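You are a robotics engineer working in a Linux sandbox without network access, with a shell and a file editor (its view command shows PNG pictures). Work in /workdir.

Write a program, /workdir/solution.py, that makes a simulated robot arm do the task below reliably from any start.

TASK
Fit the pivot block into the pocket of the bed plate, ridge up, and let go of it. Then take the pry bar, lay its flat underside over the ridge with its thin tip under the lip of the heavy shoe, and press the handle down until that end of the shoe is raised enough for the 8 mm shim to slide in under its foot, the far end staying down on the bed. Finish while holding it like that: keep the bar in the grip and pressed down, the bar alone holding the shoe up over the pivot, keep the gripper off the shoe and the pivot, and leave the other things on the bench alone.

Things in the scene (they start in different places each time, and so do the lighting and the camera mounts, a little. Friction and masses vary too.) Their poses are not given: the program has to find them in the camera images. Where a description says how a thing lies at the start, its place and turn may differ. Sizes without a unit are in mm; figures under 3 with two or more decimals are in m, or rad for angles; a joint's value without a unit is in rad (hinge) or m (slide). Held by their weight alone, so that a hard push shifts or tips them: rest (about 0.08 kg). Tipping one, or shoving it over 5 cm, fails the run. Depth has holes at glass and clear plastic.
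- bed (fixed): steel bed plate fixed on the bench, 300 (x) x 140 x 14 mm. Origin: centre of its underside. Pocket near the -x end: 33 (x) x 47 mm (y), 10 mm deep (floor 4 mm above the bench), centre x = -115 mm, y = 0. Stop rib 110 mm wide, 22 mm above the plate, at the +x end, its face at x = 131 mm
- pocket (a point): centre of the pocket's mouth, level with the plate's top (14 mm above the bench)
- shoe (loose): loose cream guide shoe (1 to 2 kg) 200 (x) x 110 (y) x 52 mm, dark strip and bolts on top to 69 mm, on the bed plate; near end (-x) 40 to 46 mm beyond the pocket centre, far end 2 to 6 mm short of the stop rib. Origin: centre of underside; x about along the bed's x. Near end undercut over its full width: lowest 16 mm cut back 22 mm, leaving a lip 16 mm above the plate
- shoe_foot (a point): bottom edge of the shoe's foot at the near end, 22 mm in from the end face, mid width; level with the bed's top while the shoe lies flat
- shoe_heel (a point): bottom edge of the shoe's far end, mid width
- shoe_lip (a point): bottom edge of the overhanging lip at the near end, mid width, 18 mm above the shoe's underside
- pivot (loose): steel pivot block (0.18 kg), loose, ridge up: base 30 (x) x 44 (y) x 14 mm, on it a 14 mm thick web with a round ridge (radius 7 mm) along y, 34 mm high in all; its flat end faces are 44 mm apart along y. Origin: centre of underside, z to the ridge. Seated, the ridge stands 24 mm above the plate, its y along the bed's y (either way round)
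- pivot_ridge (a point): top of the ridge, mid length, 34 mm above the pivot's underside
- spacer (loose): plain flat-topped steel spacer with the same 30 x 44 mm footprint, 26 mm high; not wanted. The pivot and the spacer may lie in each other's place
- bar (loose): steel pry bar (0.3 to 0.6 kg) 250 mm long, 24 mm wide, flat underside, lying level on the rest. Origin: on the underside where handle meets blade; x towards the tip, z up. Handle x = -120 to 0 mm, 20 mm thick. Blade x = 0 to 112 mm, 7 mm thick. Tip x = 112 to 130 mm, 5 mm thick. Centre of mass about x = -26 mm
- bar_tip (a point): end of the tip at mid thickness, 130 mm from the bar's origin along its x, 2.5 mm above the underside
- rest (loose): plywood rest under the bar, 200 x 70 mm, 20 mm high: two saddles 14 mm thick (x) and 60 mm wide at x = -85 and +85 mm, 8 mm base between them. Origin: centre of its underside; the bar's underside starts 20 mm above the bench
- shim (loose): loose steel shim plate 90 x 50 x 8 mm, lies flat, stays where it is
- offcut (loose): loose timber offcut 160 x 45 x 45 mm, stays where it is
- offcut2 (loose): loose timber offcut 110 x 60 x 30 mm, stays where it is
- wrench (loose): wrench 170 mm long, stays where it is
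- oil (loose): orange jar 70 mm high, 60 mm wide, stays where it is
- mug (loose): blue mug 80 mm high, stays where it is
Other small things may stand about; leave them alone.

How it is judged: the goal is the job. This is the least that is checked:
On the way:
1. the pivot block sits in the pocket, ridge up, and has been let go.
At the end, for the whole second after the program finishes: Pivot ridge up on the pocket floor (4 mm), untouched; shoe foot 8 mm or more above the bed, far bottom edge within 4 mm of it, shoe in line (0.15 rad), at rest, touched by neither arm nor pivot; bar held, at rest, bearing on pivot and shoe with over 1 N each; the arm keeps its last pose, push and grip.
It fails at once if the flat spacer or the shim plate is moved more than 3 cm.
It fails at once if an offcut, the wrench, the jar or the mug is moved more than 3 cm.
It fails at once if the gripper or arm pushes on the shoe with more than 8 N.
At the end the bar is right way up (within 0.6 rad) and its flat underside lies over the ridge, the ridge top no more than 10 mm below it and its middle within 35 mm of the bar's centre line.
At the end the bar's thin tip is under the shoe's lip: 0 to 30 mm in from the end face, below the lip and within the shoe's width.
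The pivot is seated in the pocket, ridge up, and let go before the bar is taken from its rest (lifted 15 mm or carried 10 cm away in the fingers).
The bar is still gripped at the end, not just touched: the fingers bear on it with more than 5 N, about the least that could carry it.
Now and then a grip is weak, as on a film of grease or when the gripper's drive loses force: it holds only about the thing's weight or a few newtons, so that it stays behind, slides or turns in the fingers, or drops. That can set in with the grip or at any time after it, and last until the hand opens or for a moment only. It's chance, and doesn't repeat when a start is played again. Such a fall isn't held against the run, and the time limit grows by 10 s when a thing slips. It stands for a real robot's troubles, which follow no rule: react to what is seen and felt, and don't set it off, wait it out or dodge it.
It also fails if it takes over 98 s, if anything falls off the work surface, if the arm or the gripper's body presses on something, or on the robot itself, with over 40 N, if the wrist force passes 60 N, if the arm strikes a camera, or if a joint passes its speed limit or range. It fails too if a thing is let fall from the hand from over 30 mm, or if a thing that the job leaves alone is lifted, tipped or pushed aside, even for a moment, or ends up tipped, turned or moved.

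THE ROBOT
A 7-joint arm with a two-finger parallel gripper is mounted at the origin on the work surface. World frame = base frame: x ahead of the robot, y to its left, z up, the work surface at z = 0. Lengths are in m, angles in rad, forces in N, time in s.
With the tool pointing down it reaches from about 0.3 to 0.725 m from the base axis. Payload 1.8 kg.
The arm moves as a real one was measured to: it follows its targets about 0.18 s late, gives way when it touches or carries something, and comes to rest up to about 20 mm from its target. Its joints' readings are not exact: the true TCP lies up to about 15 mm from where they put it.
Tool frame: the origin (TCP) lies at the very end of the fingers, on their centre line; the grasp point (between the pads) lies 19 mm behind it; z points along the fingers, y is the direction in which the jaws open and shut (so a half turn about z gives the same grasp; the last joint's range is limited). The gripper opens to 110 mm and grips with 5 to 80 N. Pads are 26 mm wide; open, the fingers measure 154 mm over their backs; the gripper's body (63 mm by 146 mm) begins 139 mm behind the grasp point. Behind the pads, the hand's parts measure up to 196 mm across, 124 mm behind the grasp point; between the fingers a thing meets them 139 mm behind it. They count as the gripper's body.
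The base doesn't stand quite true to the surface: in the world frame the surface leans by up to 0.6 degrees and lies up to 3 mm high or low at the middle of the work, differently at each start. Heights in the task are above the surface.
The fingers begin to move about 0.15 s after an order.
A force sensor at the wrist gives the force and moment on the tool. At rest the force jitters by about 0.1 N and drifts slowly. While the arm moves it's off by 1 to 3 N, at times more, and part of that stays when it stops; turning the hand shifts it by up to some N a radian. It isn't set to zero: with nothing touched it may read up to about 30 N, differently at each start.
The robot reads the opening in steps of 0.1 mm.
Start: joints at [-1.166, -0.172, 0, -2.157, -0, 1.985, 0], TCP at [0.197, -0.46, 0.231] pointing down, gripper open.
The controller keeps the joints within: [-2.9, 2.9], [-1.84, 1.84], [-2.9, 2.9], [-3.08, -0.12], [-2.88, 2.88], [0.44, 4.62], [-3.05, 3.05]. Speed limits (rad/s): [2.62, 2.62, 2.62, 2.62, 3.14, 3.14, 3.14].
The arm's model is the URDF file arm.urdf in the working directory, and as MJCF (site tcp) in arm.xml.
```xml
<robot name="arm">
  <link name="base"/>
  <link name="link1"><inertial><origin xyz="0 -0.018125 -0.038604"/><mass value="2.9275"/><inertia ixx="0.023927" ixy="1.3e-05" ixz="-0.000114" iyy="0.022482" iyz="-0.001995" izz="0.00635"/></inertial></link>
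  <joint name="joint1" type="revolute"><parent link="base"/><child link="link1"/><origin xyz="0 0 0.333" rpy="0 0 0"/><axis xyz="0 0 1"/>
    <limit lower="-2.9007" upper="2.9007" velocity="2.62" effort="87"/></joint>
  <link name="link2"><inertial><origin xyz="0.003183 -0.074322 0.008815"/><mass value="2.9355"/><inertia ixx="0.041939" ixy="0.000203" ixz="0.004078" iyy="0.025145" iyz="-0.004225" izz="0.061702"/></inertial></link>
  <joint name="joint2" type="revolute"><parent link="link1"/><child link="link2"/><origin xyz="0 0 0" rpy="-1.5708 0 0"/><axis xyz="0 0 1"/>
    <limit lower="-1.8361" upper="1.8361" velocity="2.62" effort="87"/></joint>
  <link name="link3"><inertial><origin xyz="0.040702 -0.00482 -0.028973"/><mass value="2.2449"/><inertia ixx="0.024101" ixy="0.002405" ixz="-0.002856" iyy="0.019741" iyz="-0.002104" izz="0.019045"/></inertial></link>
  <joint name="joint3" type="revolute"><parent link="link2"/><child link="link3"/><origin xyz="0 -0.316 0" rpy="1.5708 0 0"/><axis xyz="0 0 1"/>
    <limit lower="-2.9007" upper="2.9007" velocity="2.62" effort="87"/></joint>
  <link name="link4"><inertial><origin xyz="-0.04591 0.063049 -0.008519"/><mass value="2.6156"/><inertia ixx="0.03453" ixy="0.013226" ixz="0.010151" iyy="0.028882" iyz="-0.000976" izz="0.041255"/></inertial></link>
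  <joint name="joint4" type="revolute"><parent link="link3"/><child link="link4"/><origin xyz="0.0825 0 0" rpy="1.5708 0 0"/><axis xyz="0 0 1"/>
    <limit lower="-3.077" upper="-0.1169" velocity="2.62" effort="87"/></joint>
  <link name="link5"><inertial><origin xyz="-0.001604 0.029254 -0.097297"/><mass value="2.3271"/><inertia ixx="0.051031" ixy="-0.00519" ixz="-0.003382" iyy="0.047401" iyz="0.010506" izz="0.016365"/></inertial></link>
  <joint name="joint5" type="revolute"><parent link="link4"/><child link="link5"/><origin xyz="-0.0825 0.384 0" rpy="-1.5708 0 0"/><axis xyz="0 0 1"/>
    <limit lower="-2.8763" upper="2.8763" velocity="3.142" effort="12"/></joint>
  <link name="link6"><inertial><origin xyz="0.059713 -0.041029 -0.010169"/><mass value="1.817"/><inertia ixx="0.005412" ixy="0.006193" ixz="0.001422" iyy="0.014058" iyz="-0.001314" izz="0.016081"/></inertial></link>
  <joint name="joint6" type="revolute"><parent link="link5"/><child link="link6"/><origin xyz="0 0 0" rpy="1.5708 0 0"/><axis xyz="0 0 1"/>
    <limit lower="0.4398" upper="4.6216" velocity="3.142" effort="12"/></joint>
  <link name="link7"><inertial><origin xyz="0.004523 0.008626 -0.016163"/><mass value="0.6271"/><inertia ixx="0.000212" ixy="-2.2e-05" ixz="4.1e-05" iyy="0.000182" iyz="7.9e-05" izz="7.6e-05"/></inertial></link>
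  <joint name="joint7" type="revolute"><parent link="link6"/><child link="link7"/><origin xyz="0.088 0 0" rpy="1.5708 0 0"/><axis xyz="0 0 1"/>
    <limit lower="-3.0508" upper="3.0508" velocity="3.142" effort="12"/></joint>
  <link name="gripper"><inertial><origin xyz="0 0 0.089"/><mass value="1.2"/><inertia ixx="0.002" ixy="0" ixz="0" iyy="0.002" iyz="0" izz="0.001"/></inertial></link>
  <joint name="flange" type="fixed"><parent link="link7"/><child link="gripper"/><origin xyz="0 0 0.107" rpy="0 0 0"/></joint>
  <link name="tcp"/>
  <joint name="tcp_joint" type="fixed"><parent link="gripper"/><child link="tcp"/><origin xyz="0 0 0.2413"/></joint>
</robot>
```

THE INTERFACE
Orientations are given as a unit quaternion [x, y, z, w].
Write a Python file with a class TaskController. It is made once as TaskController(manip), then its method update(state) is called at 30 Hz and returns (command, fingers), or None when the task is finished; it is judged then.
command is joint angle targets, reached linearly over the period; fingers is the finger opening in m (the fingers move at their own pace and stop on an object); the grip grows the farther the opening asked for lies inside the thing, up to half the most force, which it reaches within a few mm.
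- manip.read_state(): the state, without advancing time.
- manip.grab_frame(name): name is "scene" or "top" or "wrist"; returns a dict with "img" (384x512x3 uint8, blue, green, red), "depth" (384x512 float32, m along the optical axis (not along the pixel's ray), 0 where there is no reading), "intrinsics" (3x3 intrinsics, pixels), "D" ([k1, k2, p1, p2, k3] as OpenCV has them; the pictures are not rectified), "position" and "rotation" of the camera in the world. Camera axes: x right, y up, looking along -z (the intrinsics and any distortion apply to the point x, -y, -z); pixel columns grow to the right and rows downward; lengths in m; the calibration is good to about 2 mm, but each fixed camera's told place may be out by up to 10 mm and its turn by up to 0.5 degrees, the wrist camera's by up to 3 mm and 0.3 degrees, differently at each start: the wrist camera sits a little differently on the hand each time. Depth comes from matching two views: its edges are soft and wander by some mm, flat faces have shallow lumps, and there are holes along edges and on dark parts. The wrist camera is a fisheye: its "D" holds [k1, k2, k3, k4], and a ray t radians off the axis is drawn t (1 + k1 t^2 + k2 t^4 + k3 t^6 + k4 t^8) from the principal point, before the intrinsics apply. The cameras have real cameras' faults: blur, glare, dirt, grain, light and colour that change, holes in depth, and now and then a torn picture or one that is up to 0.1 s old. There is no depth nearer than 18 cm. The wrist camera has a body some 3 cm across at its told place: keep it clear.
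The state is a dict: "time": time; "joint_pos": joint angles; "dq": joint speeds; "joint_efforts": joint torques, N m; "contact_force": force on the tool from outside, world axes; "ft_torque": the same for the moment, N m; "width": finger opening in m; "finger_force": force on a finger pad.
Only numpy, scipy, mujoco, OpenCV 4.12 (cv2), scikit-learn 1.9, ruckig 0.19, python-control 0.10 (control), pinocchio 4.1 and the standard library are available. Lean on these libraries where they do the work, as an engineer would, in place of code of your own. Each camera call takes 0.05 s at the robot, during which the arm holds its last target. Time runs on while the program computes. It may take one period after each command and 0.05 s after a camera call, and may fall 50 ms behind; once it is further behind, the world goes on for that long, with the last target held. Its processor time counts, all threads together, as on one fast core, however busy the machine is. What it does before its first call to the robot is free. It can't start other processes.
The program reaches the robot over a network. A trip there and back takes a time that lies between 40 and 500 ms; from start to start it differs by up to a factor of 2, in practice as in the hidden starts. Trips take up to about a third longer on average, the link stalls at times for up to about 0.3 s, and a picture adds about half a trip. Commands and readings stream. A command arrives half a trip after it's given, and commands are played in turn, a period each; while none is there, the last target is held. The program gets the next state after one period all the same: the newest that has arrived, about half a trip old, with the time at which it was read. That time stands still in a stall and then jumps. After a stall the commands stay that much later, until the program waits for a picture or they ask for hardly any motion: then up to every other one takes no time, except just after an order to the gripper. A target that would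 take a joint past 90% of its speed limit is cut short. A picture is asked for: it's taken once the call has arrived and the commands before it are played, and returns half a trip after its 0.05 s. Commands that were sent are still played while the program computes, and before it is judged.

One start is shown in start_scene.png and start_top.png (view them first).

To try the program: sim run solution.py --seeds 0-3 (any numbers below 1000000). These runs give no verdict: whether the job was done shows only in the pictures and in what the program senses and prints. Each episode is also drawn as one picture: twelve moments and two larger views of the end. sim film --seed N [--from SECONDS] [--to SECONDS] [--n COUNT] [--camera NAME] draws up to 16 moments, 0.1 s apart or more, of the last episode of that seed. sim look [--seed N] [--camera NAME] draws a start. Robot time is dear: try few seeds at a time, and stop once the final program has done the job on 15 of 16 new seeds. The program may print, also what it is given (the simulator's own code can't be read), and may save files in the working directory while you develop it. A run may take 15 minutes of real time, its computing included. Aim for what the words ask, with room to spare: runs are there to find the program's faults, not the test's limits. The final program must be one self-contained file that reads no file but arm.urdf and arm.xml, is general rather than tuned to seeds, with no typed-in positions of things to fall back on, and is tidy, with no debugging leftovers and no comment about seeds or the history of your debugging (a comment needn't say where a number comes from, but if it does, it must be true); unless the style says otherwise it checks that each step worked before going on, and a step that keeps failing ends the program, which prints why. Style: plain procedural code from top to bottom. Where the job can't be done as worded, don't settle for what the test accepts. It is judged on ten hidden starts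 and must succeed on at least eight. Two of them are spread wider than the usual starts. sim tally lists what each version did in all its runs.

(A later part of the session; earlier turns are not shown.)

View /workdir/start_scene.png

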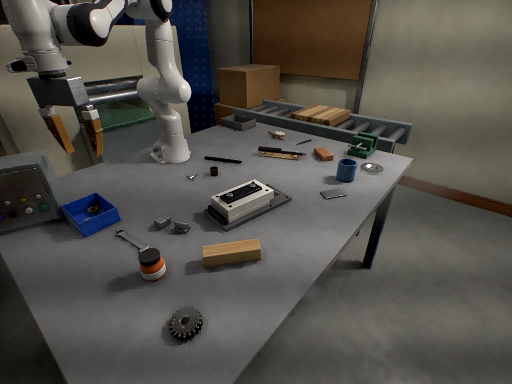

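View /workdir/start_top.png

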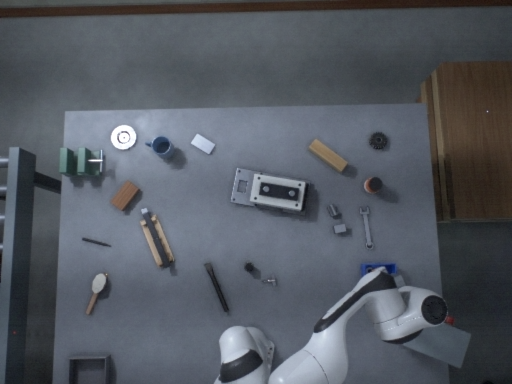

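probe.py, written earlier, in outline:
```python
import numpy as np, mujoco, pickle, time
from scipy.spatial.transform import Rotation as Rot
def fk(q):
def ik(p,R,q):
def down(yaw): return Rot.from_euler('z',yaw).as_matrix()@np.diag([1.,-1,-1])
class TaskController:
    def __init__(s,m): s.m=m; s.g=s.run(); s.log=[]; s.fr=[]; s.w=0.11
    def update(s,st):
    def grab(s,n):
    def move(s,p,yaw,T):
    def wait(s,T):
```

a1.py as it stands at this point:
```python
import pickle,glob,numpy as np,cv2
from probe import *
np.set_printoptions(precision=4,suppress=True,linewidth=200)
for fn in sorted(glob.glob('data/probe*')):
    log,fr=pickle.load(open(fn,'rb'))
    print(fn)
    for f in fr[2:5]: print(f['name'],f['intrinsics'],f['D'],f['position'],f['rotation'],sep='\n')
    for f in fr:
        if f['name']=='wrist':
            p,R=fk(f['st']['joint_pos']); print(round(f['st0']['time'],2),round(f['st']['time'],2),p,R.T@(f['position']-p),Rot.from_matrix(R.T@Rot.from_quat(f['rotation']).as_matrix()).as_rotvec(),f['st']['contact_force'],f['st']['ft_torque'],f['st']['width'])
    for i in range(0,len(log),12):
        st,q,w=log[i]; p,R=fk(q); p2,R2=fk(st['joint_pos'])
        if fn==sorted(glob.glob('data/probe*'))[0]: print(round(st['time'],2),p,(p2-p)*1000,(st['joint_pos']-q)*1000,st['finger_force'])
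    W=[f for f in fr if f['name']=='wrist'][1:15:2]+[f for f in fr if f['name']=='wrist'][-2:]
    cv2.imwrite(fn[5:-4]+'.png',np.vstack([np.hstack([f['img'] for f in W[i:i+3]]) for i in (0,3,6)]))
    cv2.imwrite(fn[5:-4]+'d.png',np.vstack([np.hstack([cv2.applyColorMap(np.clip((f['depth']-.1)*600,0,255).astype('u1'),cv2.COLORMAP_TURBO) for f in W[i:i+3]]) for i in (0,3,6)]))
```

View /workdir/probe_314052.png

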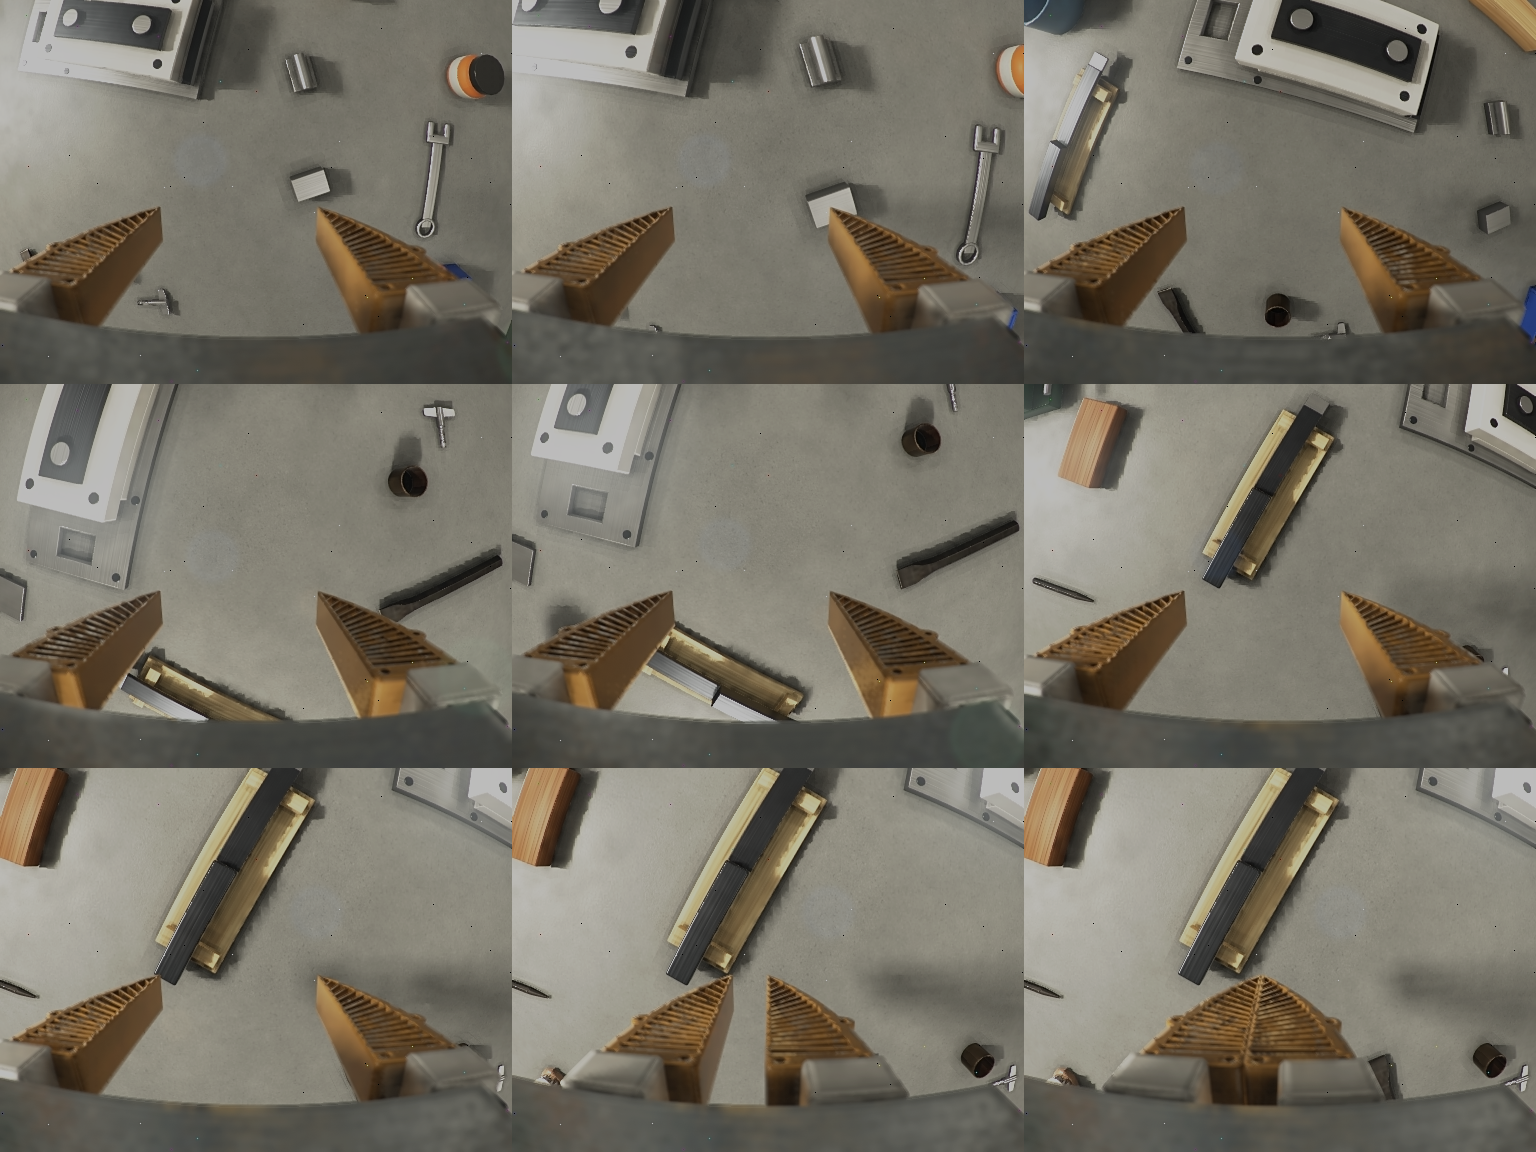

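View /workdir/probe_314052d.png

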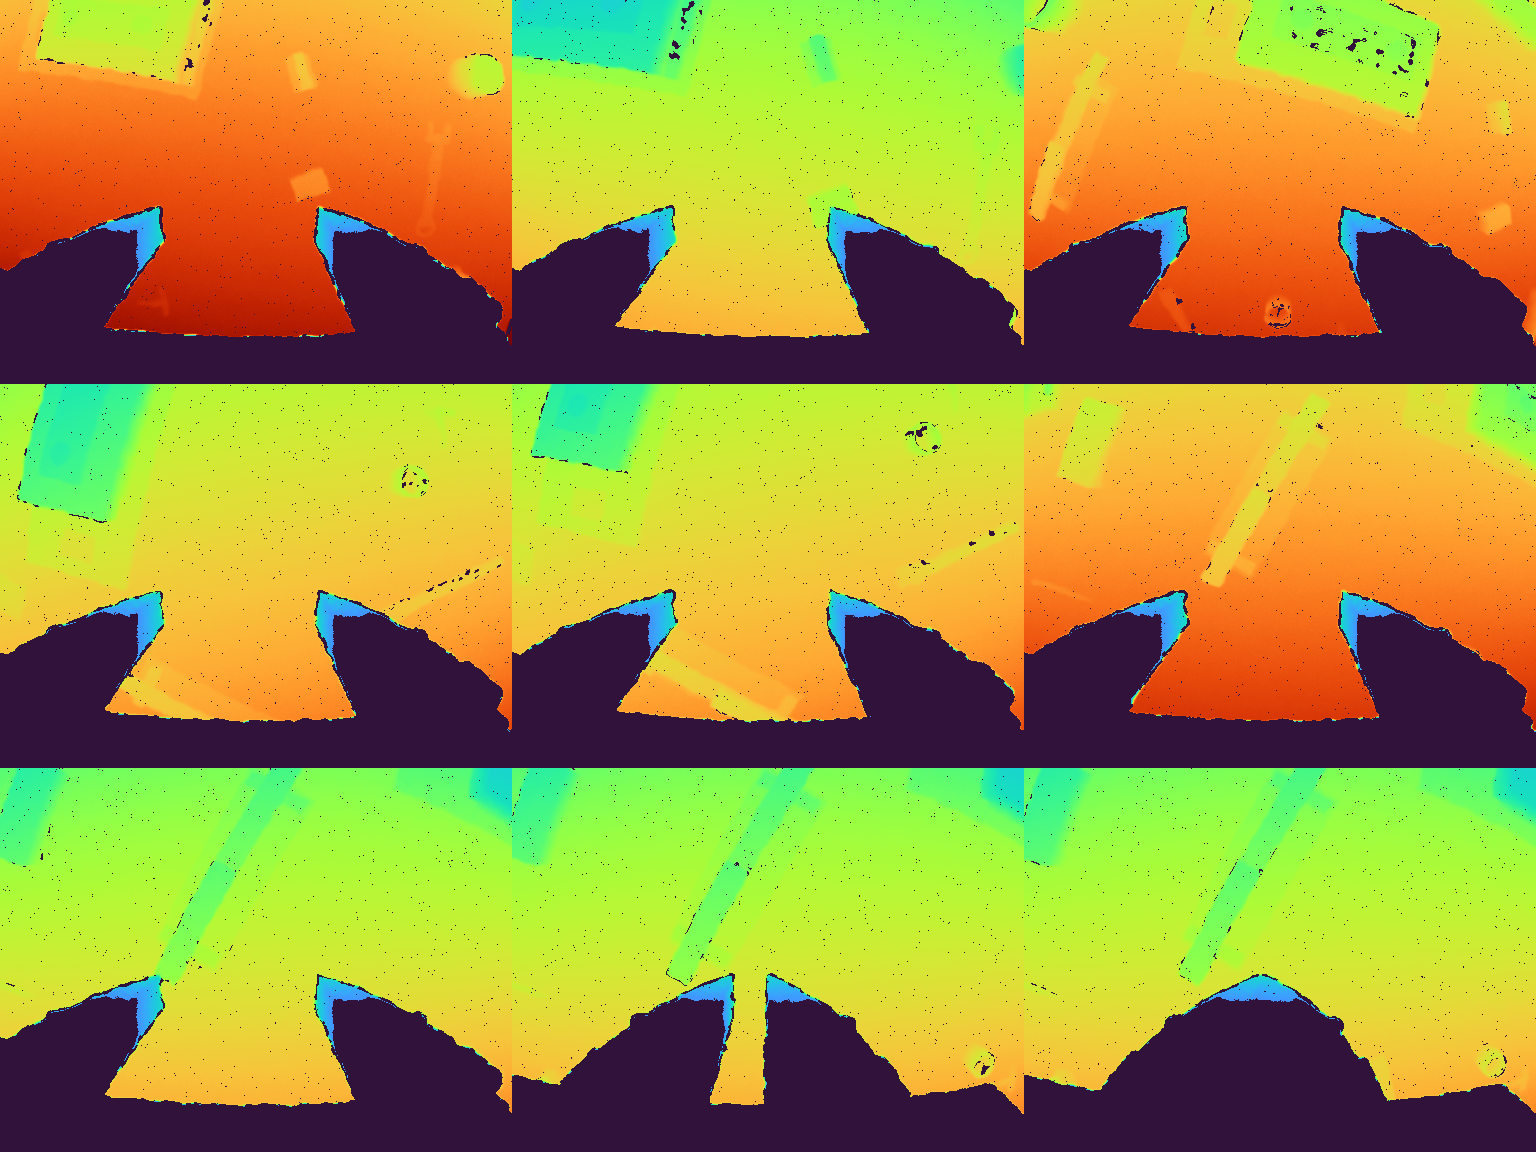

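```bash
cd /workdir; cat > a2.py <<'E'
import pickle,glob,numpy as np,cv2
from probe import *
import matplotlib; matplotlib.use('Agg'); import matplotlib.pyplot as plt
np.set_printoptions(precision=3,suppress=True,linewidth=200)
def grav(q):
    D.qpos[:]=q; D.qvel[:]=0; mujoco.mj_forward(M,D); J=np.zeros((6,7)); mujoco.mj_jacSite(M,D,J[:3],J[3:],0); return D.qfrc_bias.copy(),J
fig,ax=plt.subplots(7,2,figsize=(20,14))
for k,fn in enumerate(sorted(glob.glob('data/probe*'))):
    log,fr=pickle.load(open(fn,'rb'))
    t=np.array([l[0]['time'] for l in log]); q=np.array([l[0]['joint_pos'] for l in log]); qt=np.array([l[1] for l in log]); tau=np.array([l[0]['joint_efforts'] for l in log]);dq=np.array([l[0]['dq'] for l in log])
    g=np.array([grav(x)[0] for x in q])
    for j in range(7):
        ax[j,k].plot(t,tau[:,j]-g[:,j],lw=.7); ax[j,k].plot(t,np.clip((qt-q)[:,j]*100,-5,5),lw=.7); ax[j,k].plot(t,np.clip(dq[:,j]*10,-3,3),lw=.7); ax[j,k].grid()
    print(np.diff(t)[50:120])
plt.tight_layout(); plt.savefig('m.png',dpi=80)
E
python a2.py
```

View /workdir/m.png

```text
[0.033 0.033 0.033 0.033 0.033 0.017 0.033 0.033 0.05  0.033 0.042 0.033 0.033 0.025 0.033 0.033 0.025 0.042 0.033 0.033 0.033 0.042 0.025 0.033 0.008 0.033 0.058 0.025 0.033 0.042 0.042 0.033 0.025
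 0.042 0.033 0.033 0.033 0.033 0.033 0.033 0.033 0.033 0.033 0.008 0.033 0.05  0.025 0.042 0.042 0.033 0.033 0.025 0.033 0.017 0.05  1.092 0.033 0.    0.025 0.075 0.033 0.008 0.033 0.042 0.05  0.025
 0.025 0.033 0.033 0.042]
[0.042 0.025 0.042 0.033 0.033 0.025 0.042 0.025 0.025 0.042 0.033 0.033 0.033 0.033 0.042 0.025 0.042 0.033 0.033 0.033 0.033 0.025 0.033 0.033 0.025 0.033 0.05  0.033 0.033 0.017 0.017 0.067 0.025
 0.042 0.025 0.033 0.033 0.042 0.017 0.033 0.05  0.025 0.033 0.033 0.033 0.042 0.033 0.033 0.025 0.033 0.042 0.033 0.017 0.033 0.042 0.867 0.033 0.042 0.042 0.017 0.033 0.033 0.058 0.033 0.033 0.033
 0.025 0.033 0.033 0.042]
```

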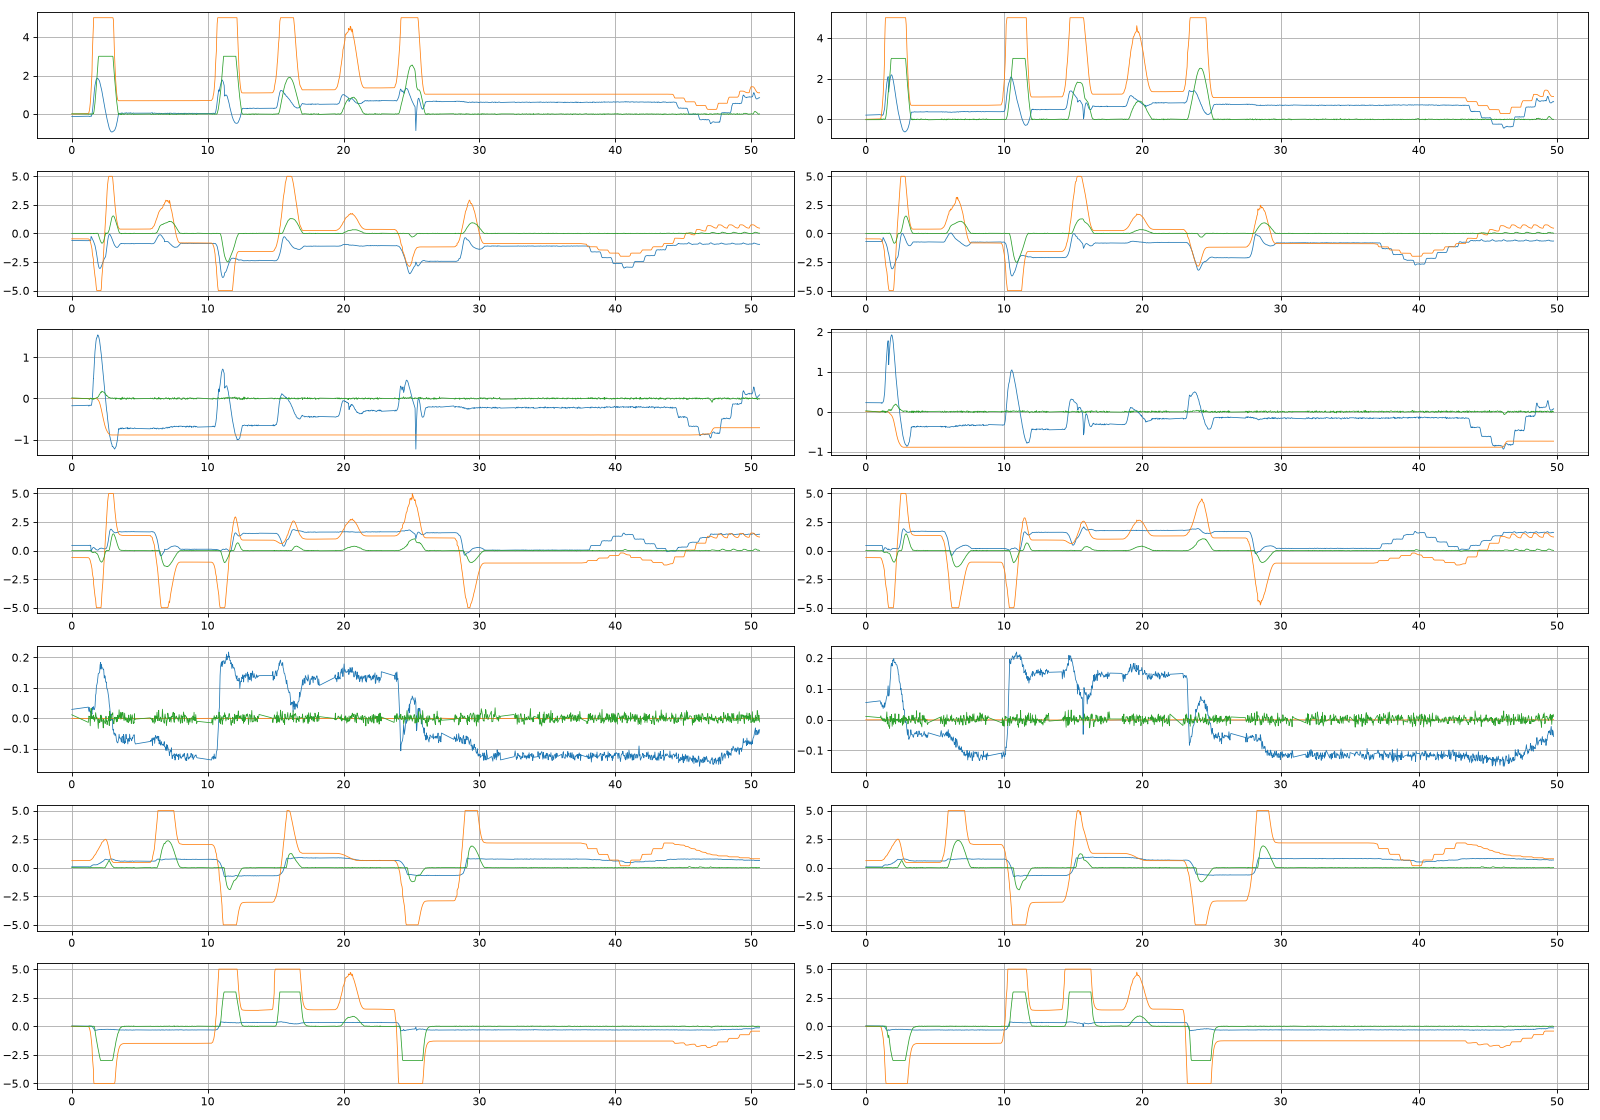

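```bash
cd /workdir; cat > a3.py <<'E'
import pickle,glob,numpy as np
from probe import *
np.set_printoptions(precision=3,suppress=True,linewidth=200)
def grav(q,back):
    D.qpos[:]=q; D.qvel[:]=0; mujoco.mj_forward(M,D); J=np.zeros((6,7)); mujoco.mj_jac(M,D,J[:3],J[3:],D.site_xpos[0]-back*D.site_xmat[0].reshape(3,3)[:,2],8); return D.qfrc_bias.copy(),J
for fn in sorted(glob.glob('data/probe*')):
  log,fr=pickle.load(open(fn,'rb'))
  t=np.array([l[0]['time'] for l in log]); q=np.array([l[0]['joint_pos'] for l in log]); qt=np.array([l[1] for l in log]); tau=np.array([l[0]['joint_efforts'] for l in log]);dq=np.array([l[0]['dq'] for l in log])
  for back in (0,.12,.2,.2413,.28):
   for mode in 'static',2,3,4,5:
    if mode!='static' and back!=.2413: continue
    A=[];b=[]
    for i in range(10,len(t)):
        if mode=='static' and np.abs(qt[i]-qt[i-8]).max()>1e-6: continue
        g,J=grav(q[i],back); e=qt[i-(0 if mode=='static' else mode)]-q[i]
        A.append(np.c_[np.diag(e),J[:3].T@J[:3]@e,J[3:].T@J[3:]@e,np.eye(7),np.diag(-dq[i]),-J[:3].T@J[:3]@dq[i],-J[3:].T@J[3:]@dq[i]]); b.append(tau[i]-g)
    A=np.vstack(A);b=np.concatenate(b)
    if mode=='static':A=A[:,:16]
    x=np.linalg.lstsq(A,b,rcond=None)[0]; print(back,mode,np.std(A@x-b).round(3),x[:9],x[9:16],x[16:])
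E
python a3.py
```

```text
0 static 0.157 [  57.104   58.335   82.059   44.465 1766.473   20.894   22.032  198.268    0.024] [-0.158 -0.437  0.297  0.064 -0.074 -0.023 -0.013] []
0.12 static 0.095 [  41.832   46.177   73.412   31.277 1017.317   22.592   15.648  323.968    7.305] [-0.111 -0.246  0.118 -0.148 -0.04  -0.078  0.002] []
0.2 static 0.053 [ 38.959  35.201  64.857  26.284 515.624  24.439  11.104 382.026  12.489] [-0.147 -0.174 -0.021 -0.168 -0.007 -0.086  0.013] []
0.2413 static 0.042 [ 39.424  29.837  60.867  25.706 329.459  25.157   9.399 397.72   14.433] [-0.174 -0.152 -0.078 -0.146  0.009 -0.085  0.017] []
0.2413 2 0.255 [  -2.381   23.322   -3.985   31.263 2077.707   25.964    4.995  143.068   -0.062] [ 0.423 -0.98  -0.462  0.589 -0.028  0.213 -0.121] [  0.138   4.462 -12.085   7.449  -0.19    6.256   1.229  36.402   0.042]
0.2413 3 0.23 [  -2.296   25.364    1.27    32.334 2031.474   27.374    6.556  173.816    0.239] [ 0.411 -0.888 -0.427  0.521 -0.028  0.188 -0.106] [  0.211   5.241 -12.536   7.922  -0.352   6.079   1.543  39.943   0.138]
0.2413 4 0.204 [  -1.055   27.331   11.593   32.735 1946.771   28.406    8.499  208.706    0.888] [ 0.383 -0.781 -0.352  0.44  -0.026  0.16  -0.085] [  0.505   5.911 -14.006   8.1    -0.568   5.672   1.859  42.498   0.307]
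0.2413 5 0.178 [   1.855   29.154   28.392   32.444 1838.374   28.997   10.62   245.39     1.938] [ 0.335 -0.666 -0.224  0.351 -0.023  0.127 -0.06 ] [  1.005   6.405 -16.693   7.967  -0.783   5.052   2.09   43.191   0.531]
0.28 static 0.048 [ 40.54   25.418  57.845  26.368 216.657  25.533   8.38  403.762  15.595] [-0.197 -0.137 -0.117 -0.113  0.021 -0.086  0.019] []
0 static 0.14 [  45.681   56.258   33.196   43.127 2488.41    21.79    23.462  193.798   -1.286] [ 0.07  -0.218 -0.014  0.232 -0.068  0.033 -0.019] []
0.12 static 0.082 [  30.32    44.606   23.563   31.132 1736.181   23.73    17.564  306.411    5.383] [ 0.125 -0.06  -0.198  0.059 -0.037 -0.008 -0.004] []
0.2 static 0.05 [  27.291   34.6     14.678   27.079 1196.81    25.62    13.578  353.625    9.89 ] [ 0.098 -0.011 -0.333  0.061 -0.006 -0.007  0.005] []
0.2413 static 0.048 [ 27.744  29.878  10.679  26.88  981.244  26.338  12.156 364.306  11.498] [ 0.075  0.    -0.386  0.092  0.008 -0.003  0.009] []
0.2413 2 0.229 [  -4.894   23.966  -31.405   30.082 2675.604   27.259    6.927  160.391   -0.187] [ 0.572 -0.689 -0.59   0.677 -0.015  0.232 -0.113] [-0.268  5.     1.96   6.599 -1.537  6.416  1.812 38.51  -0.024]
0.2413 3 0.202 [  -5.397   25.889  -30.523   30.762 2546.781   28.441    9.078  195.125    0.433] [ 0.563 -0.584 -0.597  0.597 -0.015  0.202 -0.093] [-0.192  5.735  6.439  6.915 -1.48   6.107  2.227 42.175  0.148]
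0.2413 4 0.172 [  -4.367   27.67   -25.545   30.773 2319.615   29.01    11.39   235.151    1.822] [ 0.532 -0.457 -0.575  0.496 -0.012  0.164 -0.067] [ 0.245  6.35  11.585  6.972 -1.476  5.528  2.546 44.721  0.472]
0.2413 5 0.139 [   0.103   29.224  -13.964   30.104 2002.323   28.839   13.033  278.726    4.186] [ 0.457 -0.31  -0.504  0.374 -0.006  0.116 -0.038] [ 1.248  6.786 17.105  6.77  -1.522  4.706  2.565 45.29   0.918]
0.28 static 0.058 [ 28.934  26.086   7.723  27.78  835.942  26.72   11.359 366.44   12.399] [ 0.054  0.006 -0.422  0.131  0.019 -0.     0.011] []
```

```bash
cd /workdir; cat > a4.py <<'E'
import pickle,glob,numpy as np
from probe import *
import matplotlib; matplotlib.use('Agg'); import matplotlib.pyplot as plt
np.set_printoptions(precision=3,suppress=True,linewidth=200)
Kq=np.diag([40,30,50,25,35,25,10.]);Kx=np.diag([400,400,400,15,15,15.]);Dq=np.diag([4,6,5,5,3,2,1.]);Dx=np.diag([37,37,37,2,2,2.])
def grav(q):
    D.qpos[:]=q; D.qvel[:]=0; mujoco.mj_forward(M,D); J=np.zeros((6,7)); mujoco.mj_jacSite(M,D,J[:3],J[3:],0); return D.qfrc_bias.copy(),J
fig,ax=plt.subplots(7,2,figsize=(20,14))
for k,fn in enumerate(sorted(glob.glob('data/probe*'))):
  log,fr=pickle.load(open(fn,'rb'))
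  t=np.array([l[0]['time'] for l in log]); q=np.array([l[0]['joint_pos'] for l in log]); qt=np.array([l[1] for l in log]); tau=np.array([l[0]['joint_efforts'] for l in log]);dq=np.array([l[0]['dq'] for l in log])
  G=[grav(x) for x in q]
  best=None
  for lag in range(2,12):
    T=np.array([(Kq+J.T@Kx@J)@(qt[max(i-lag,0)]-q[i])-(Dq+J.T@Dx@J)@dq[i] for i,(g,J) in enumerate(G)])
    r=np.median(np.abs(T-(tau-np.array([g for g,J in G])))[np.abs(dq).max(1)>.1]); print(lag,r)
    if best is None or r<best[0]: best=r,T
  for j in range(7):
    ax[j,k].plot(t,tau[:,j]-np.array([g[j] for g,J in G]),lw=.7); ax[j,k].plot(t,best[1][:,j],lw=.7);ax[j,k].plot(t,np.clip(dq[:,j]*10,-.5,.5),lw=.7); ax[j,k].grid(); ax[j,k].set_ylim(*[(-2,2),(-3,1),(-1.5,1.5),(-1,3),(-1,1),(-1.2,1.2),(-.6,.6)][j])
J=G[500][1]; C=J@np.linalg.inv(Kq+J.T@Kx@J)@J.T; print(C*1000)
plt.tight_layout(); plt.savefig('m.png',dpi=80)
E
python a4.py
```

View /workdir/m.png

```text
2 1.1752712395122873
3 1.060827346408207
4 0.9209989168272804
5 0.7104169549537992
6 0.5474669237239327
7 0.4115848151070147
8 0.3001786793664075
9 0.468091595283214
10 0.5904634881475523
11 0.733193176878328
2 1.083528624865378
3 0.9421334836321789
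4 0.8140716435124697
5 0.6273180545982902
6 0.4377124126812202
7 0.31574637636369474
8 0.33014317582462116
9 0.5333010964893361
10 0.7016012051636524
11 0.8438182147288555
[[ 1.718 -0.096  0.326  0.567 -2.772 -0.309]
 [-0.096  2.017  0.095  1.055 -0.555  1.051]
 [ 0.326  0.095  1.806  0.514 -1.812  0.   ]
 [ 0.567  1.055  0.514 12.635 -0.275 -4.937]
 [-2.772 -0.555 -1.812 -0.275 13.632 -1.446]
 [-0.309  1.051  0.    -4.937 -1.446 43.773]]
```

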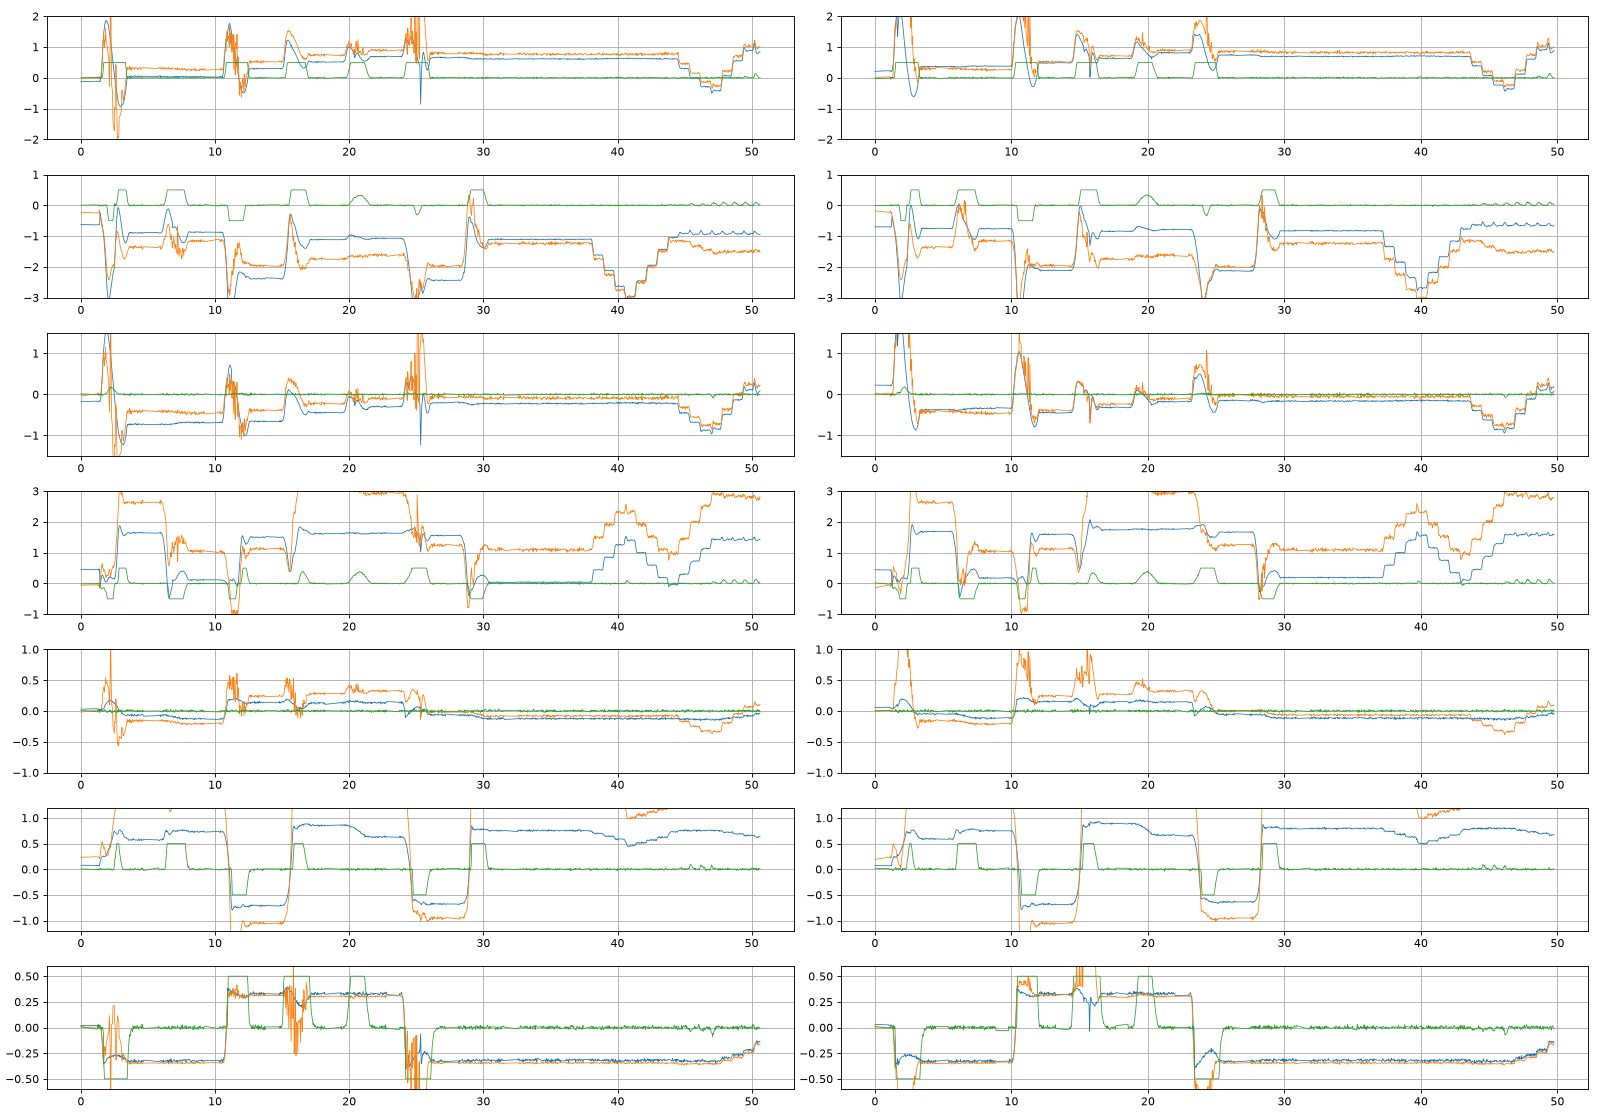

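```bash
cd /workdir; sed -i 's/mujoco.mj_jacSite(M,D,J\[:3\],J\[3:\],0)/mujoco.mj_jacBody(M,D,J[:3],J[3:],8)/' a4.py; cat >> a4.py <<'E'
Jt=np.zeros((6,7)); D.qpos[:]=q[500]; mujoco.mj_forward(M,D); mujoco.mj_jacSite(M,D,Jt[:3],Jt[3:],0); print(Jt@np.linalg.inv(Kq+J.T@Kx@J)@Jt.T*1000)
E
python a4.py
```

View /workdir/m.png

```text
2 0.7530604974021456
3 0.6484371182639177
4 0.5416689417661898
5 0.4228107532117338
6 0.2962234237639665
7 0.19422726722155836
8 0.13280197601540156
9 0.22453338528494673
10 0.27640220674592175
11 0.42448913297290786
2 0.6629993555739283
3 0.5781514332722208
4 0.46565268038042684
5 0.3558888121375082
6 0.22528102322061072
7 0.1076684698824476
8 0.10370843614200698
9 0.19579091687345035
10 0.34069628766398397
11 0.4759233324948231
[[ 1.249 -0.219  0.15   0.392 -1.549 -0.396]
 [-0.219  1.926  0.045  0.406 -0.372  1.353]
 [ 0.15   0.045  1.935  0.809 -2.809 -0.002]
 [ 0.392  0.406  0.809 14.756 -2.123 -3.654]
 [-1.549 -0.372 -2.809 -2.123 21.412 -1.068]
 [-0.396  1.353 -0.002 -3.654 -1.068 42.51 ]]
[[ 3.243  0.09   0.803  0.9   -6.716 -0.091]
 [ 0.09   2.978  0.232  3.979 -0.881  0.321]
 [ 0.803  0.232  1.914  0.785 -2.731 -0.001]
 [ 0.9    3.979  0.785 14.756 -2.123 -3.654]
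 [-6.716 -0.881 -2.731 -2.123 21.412 -1.068]
 [-0.091  0.321 -0.001 -3.654 -1.068 42.51 ]]
```

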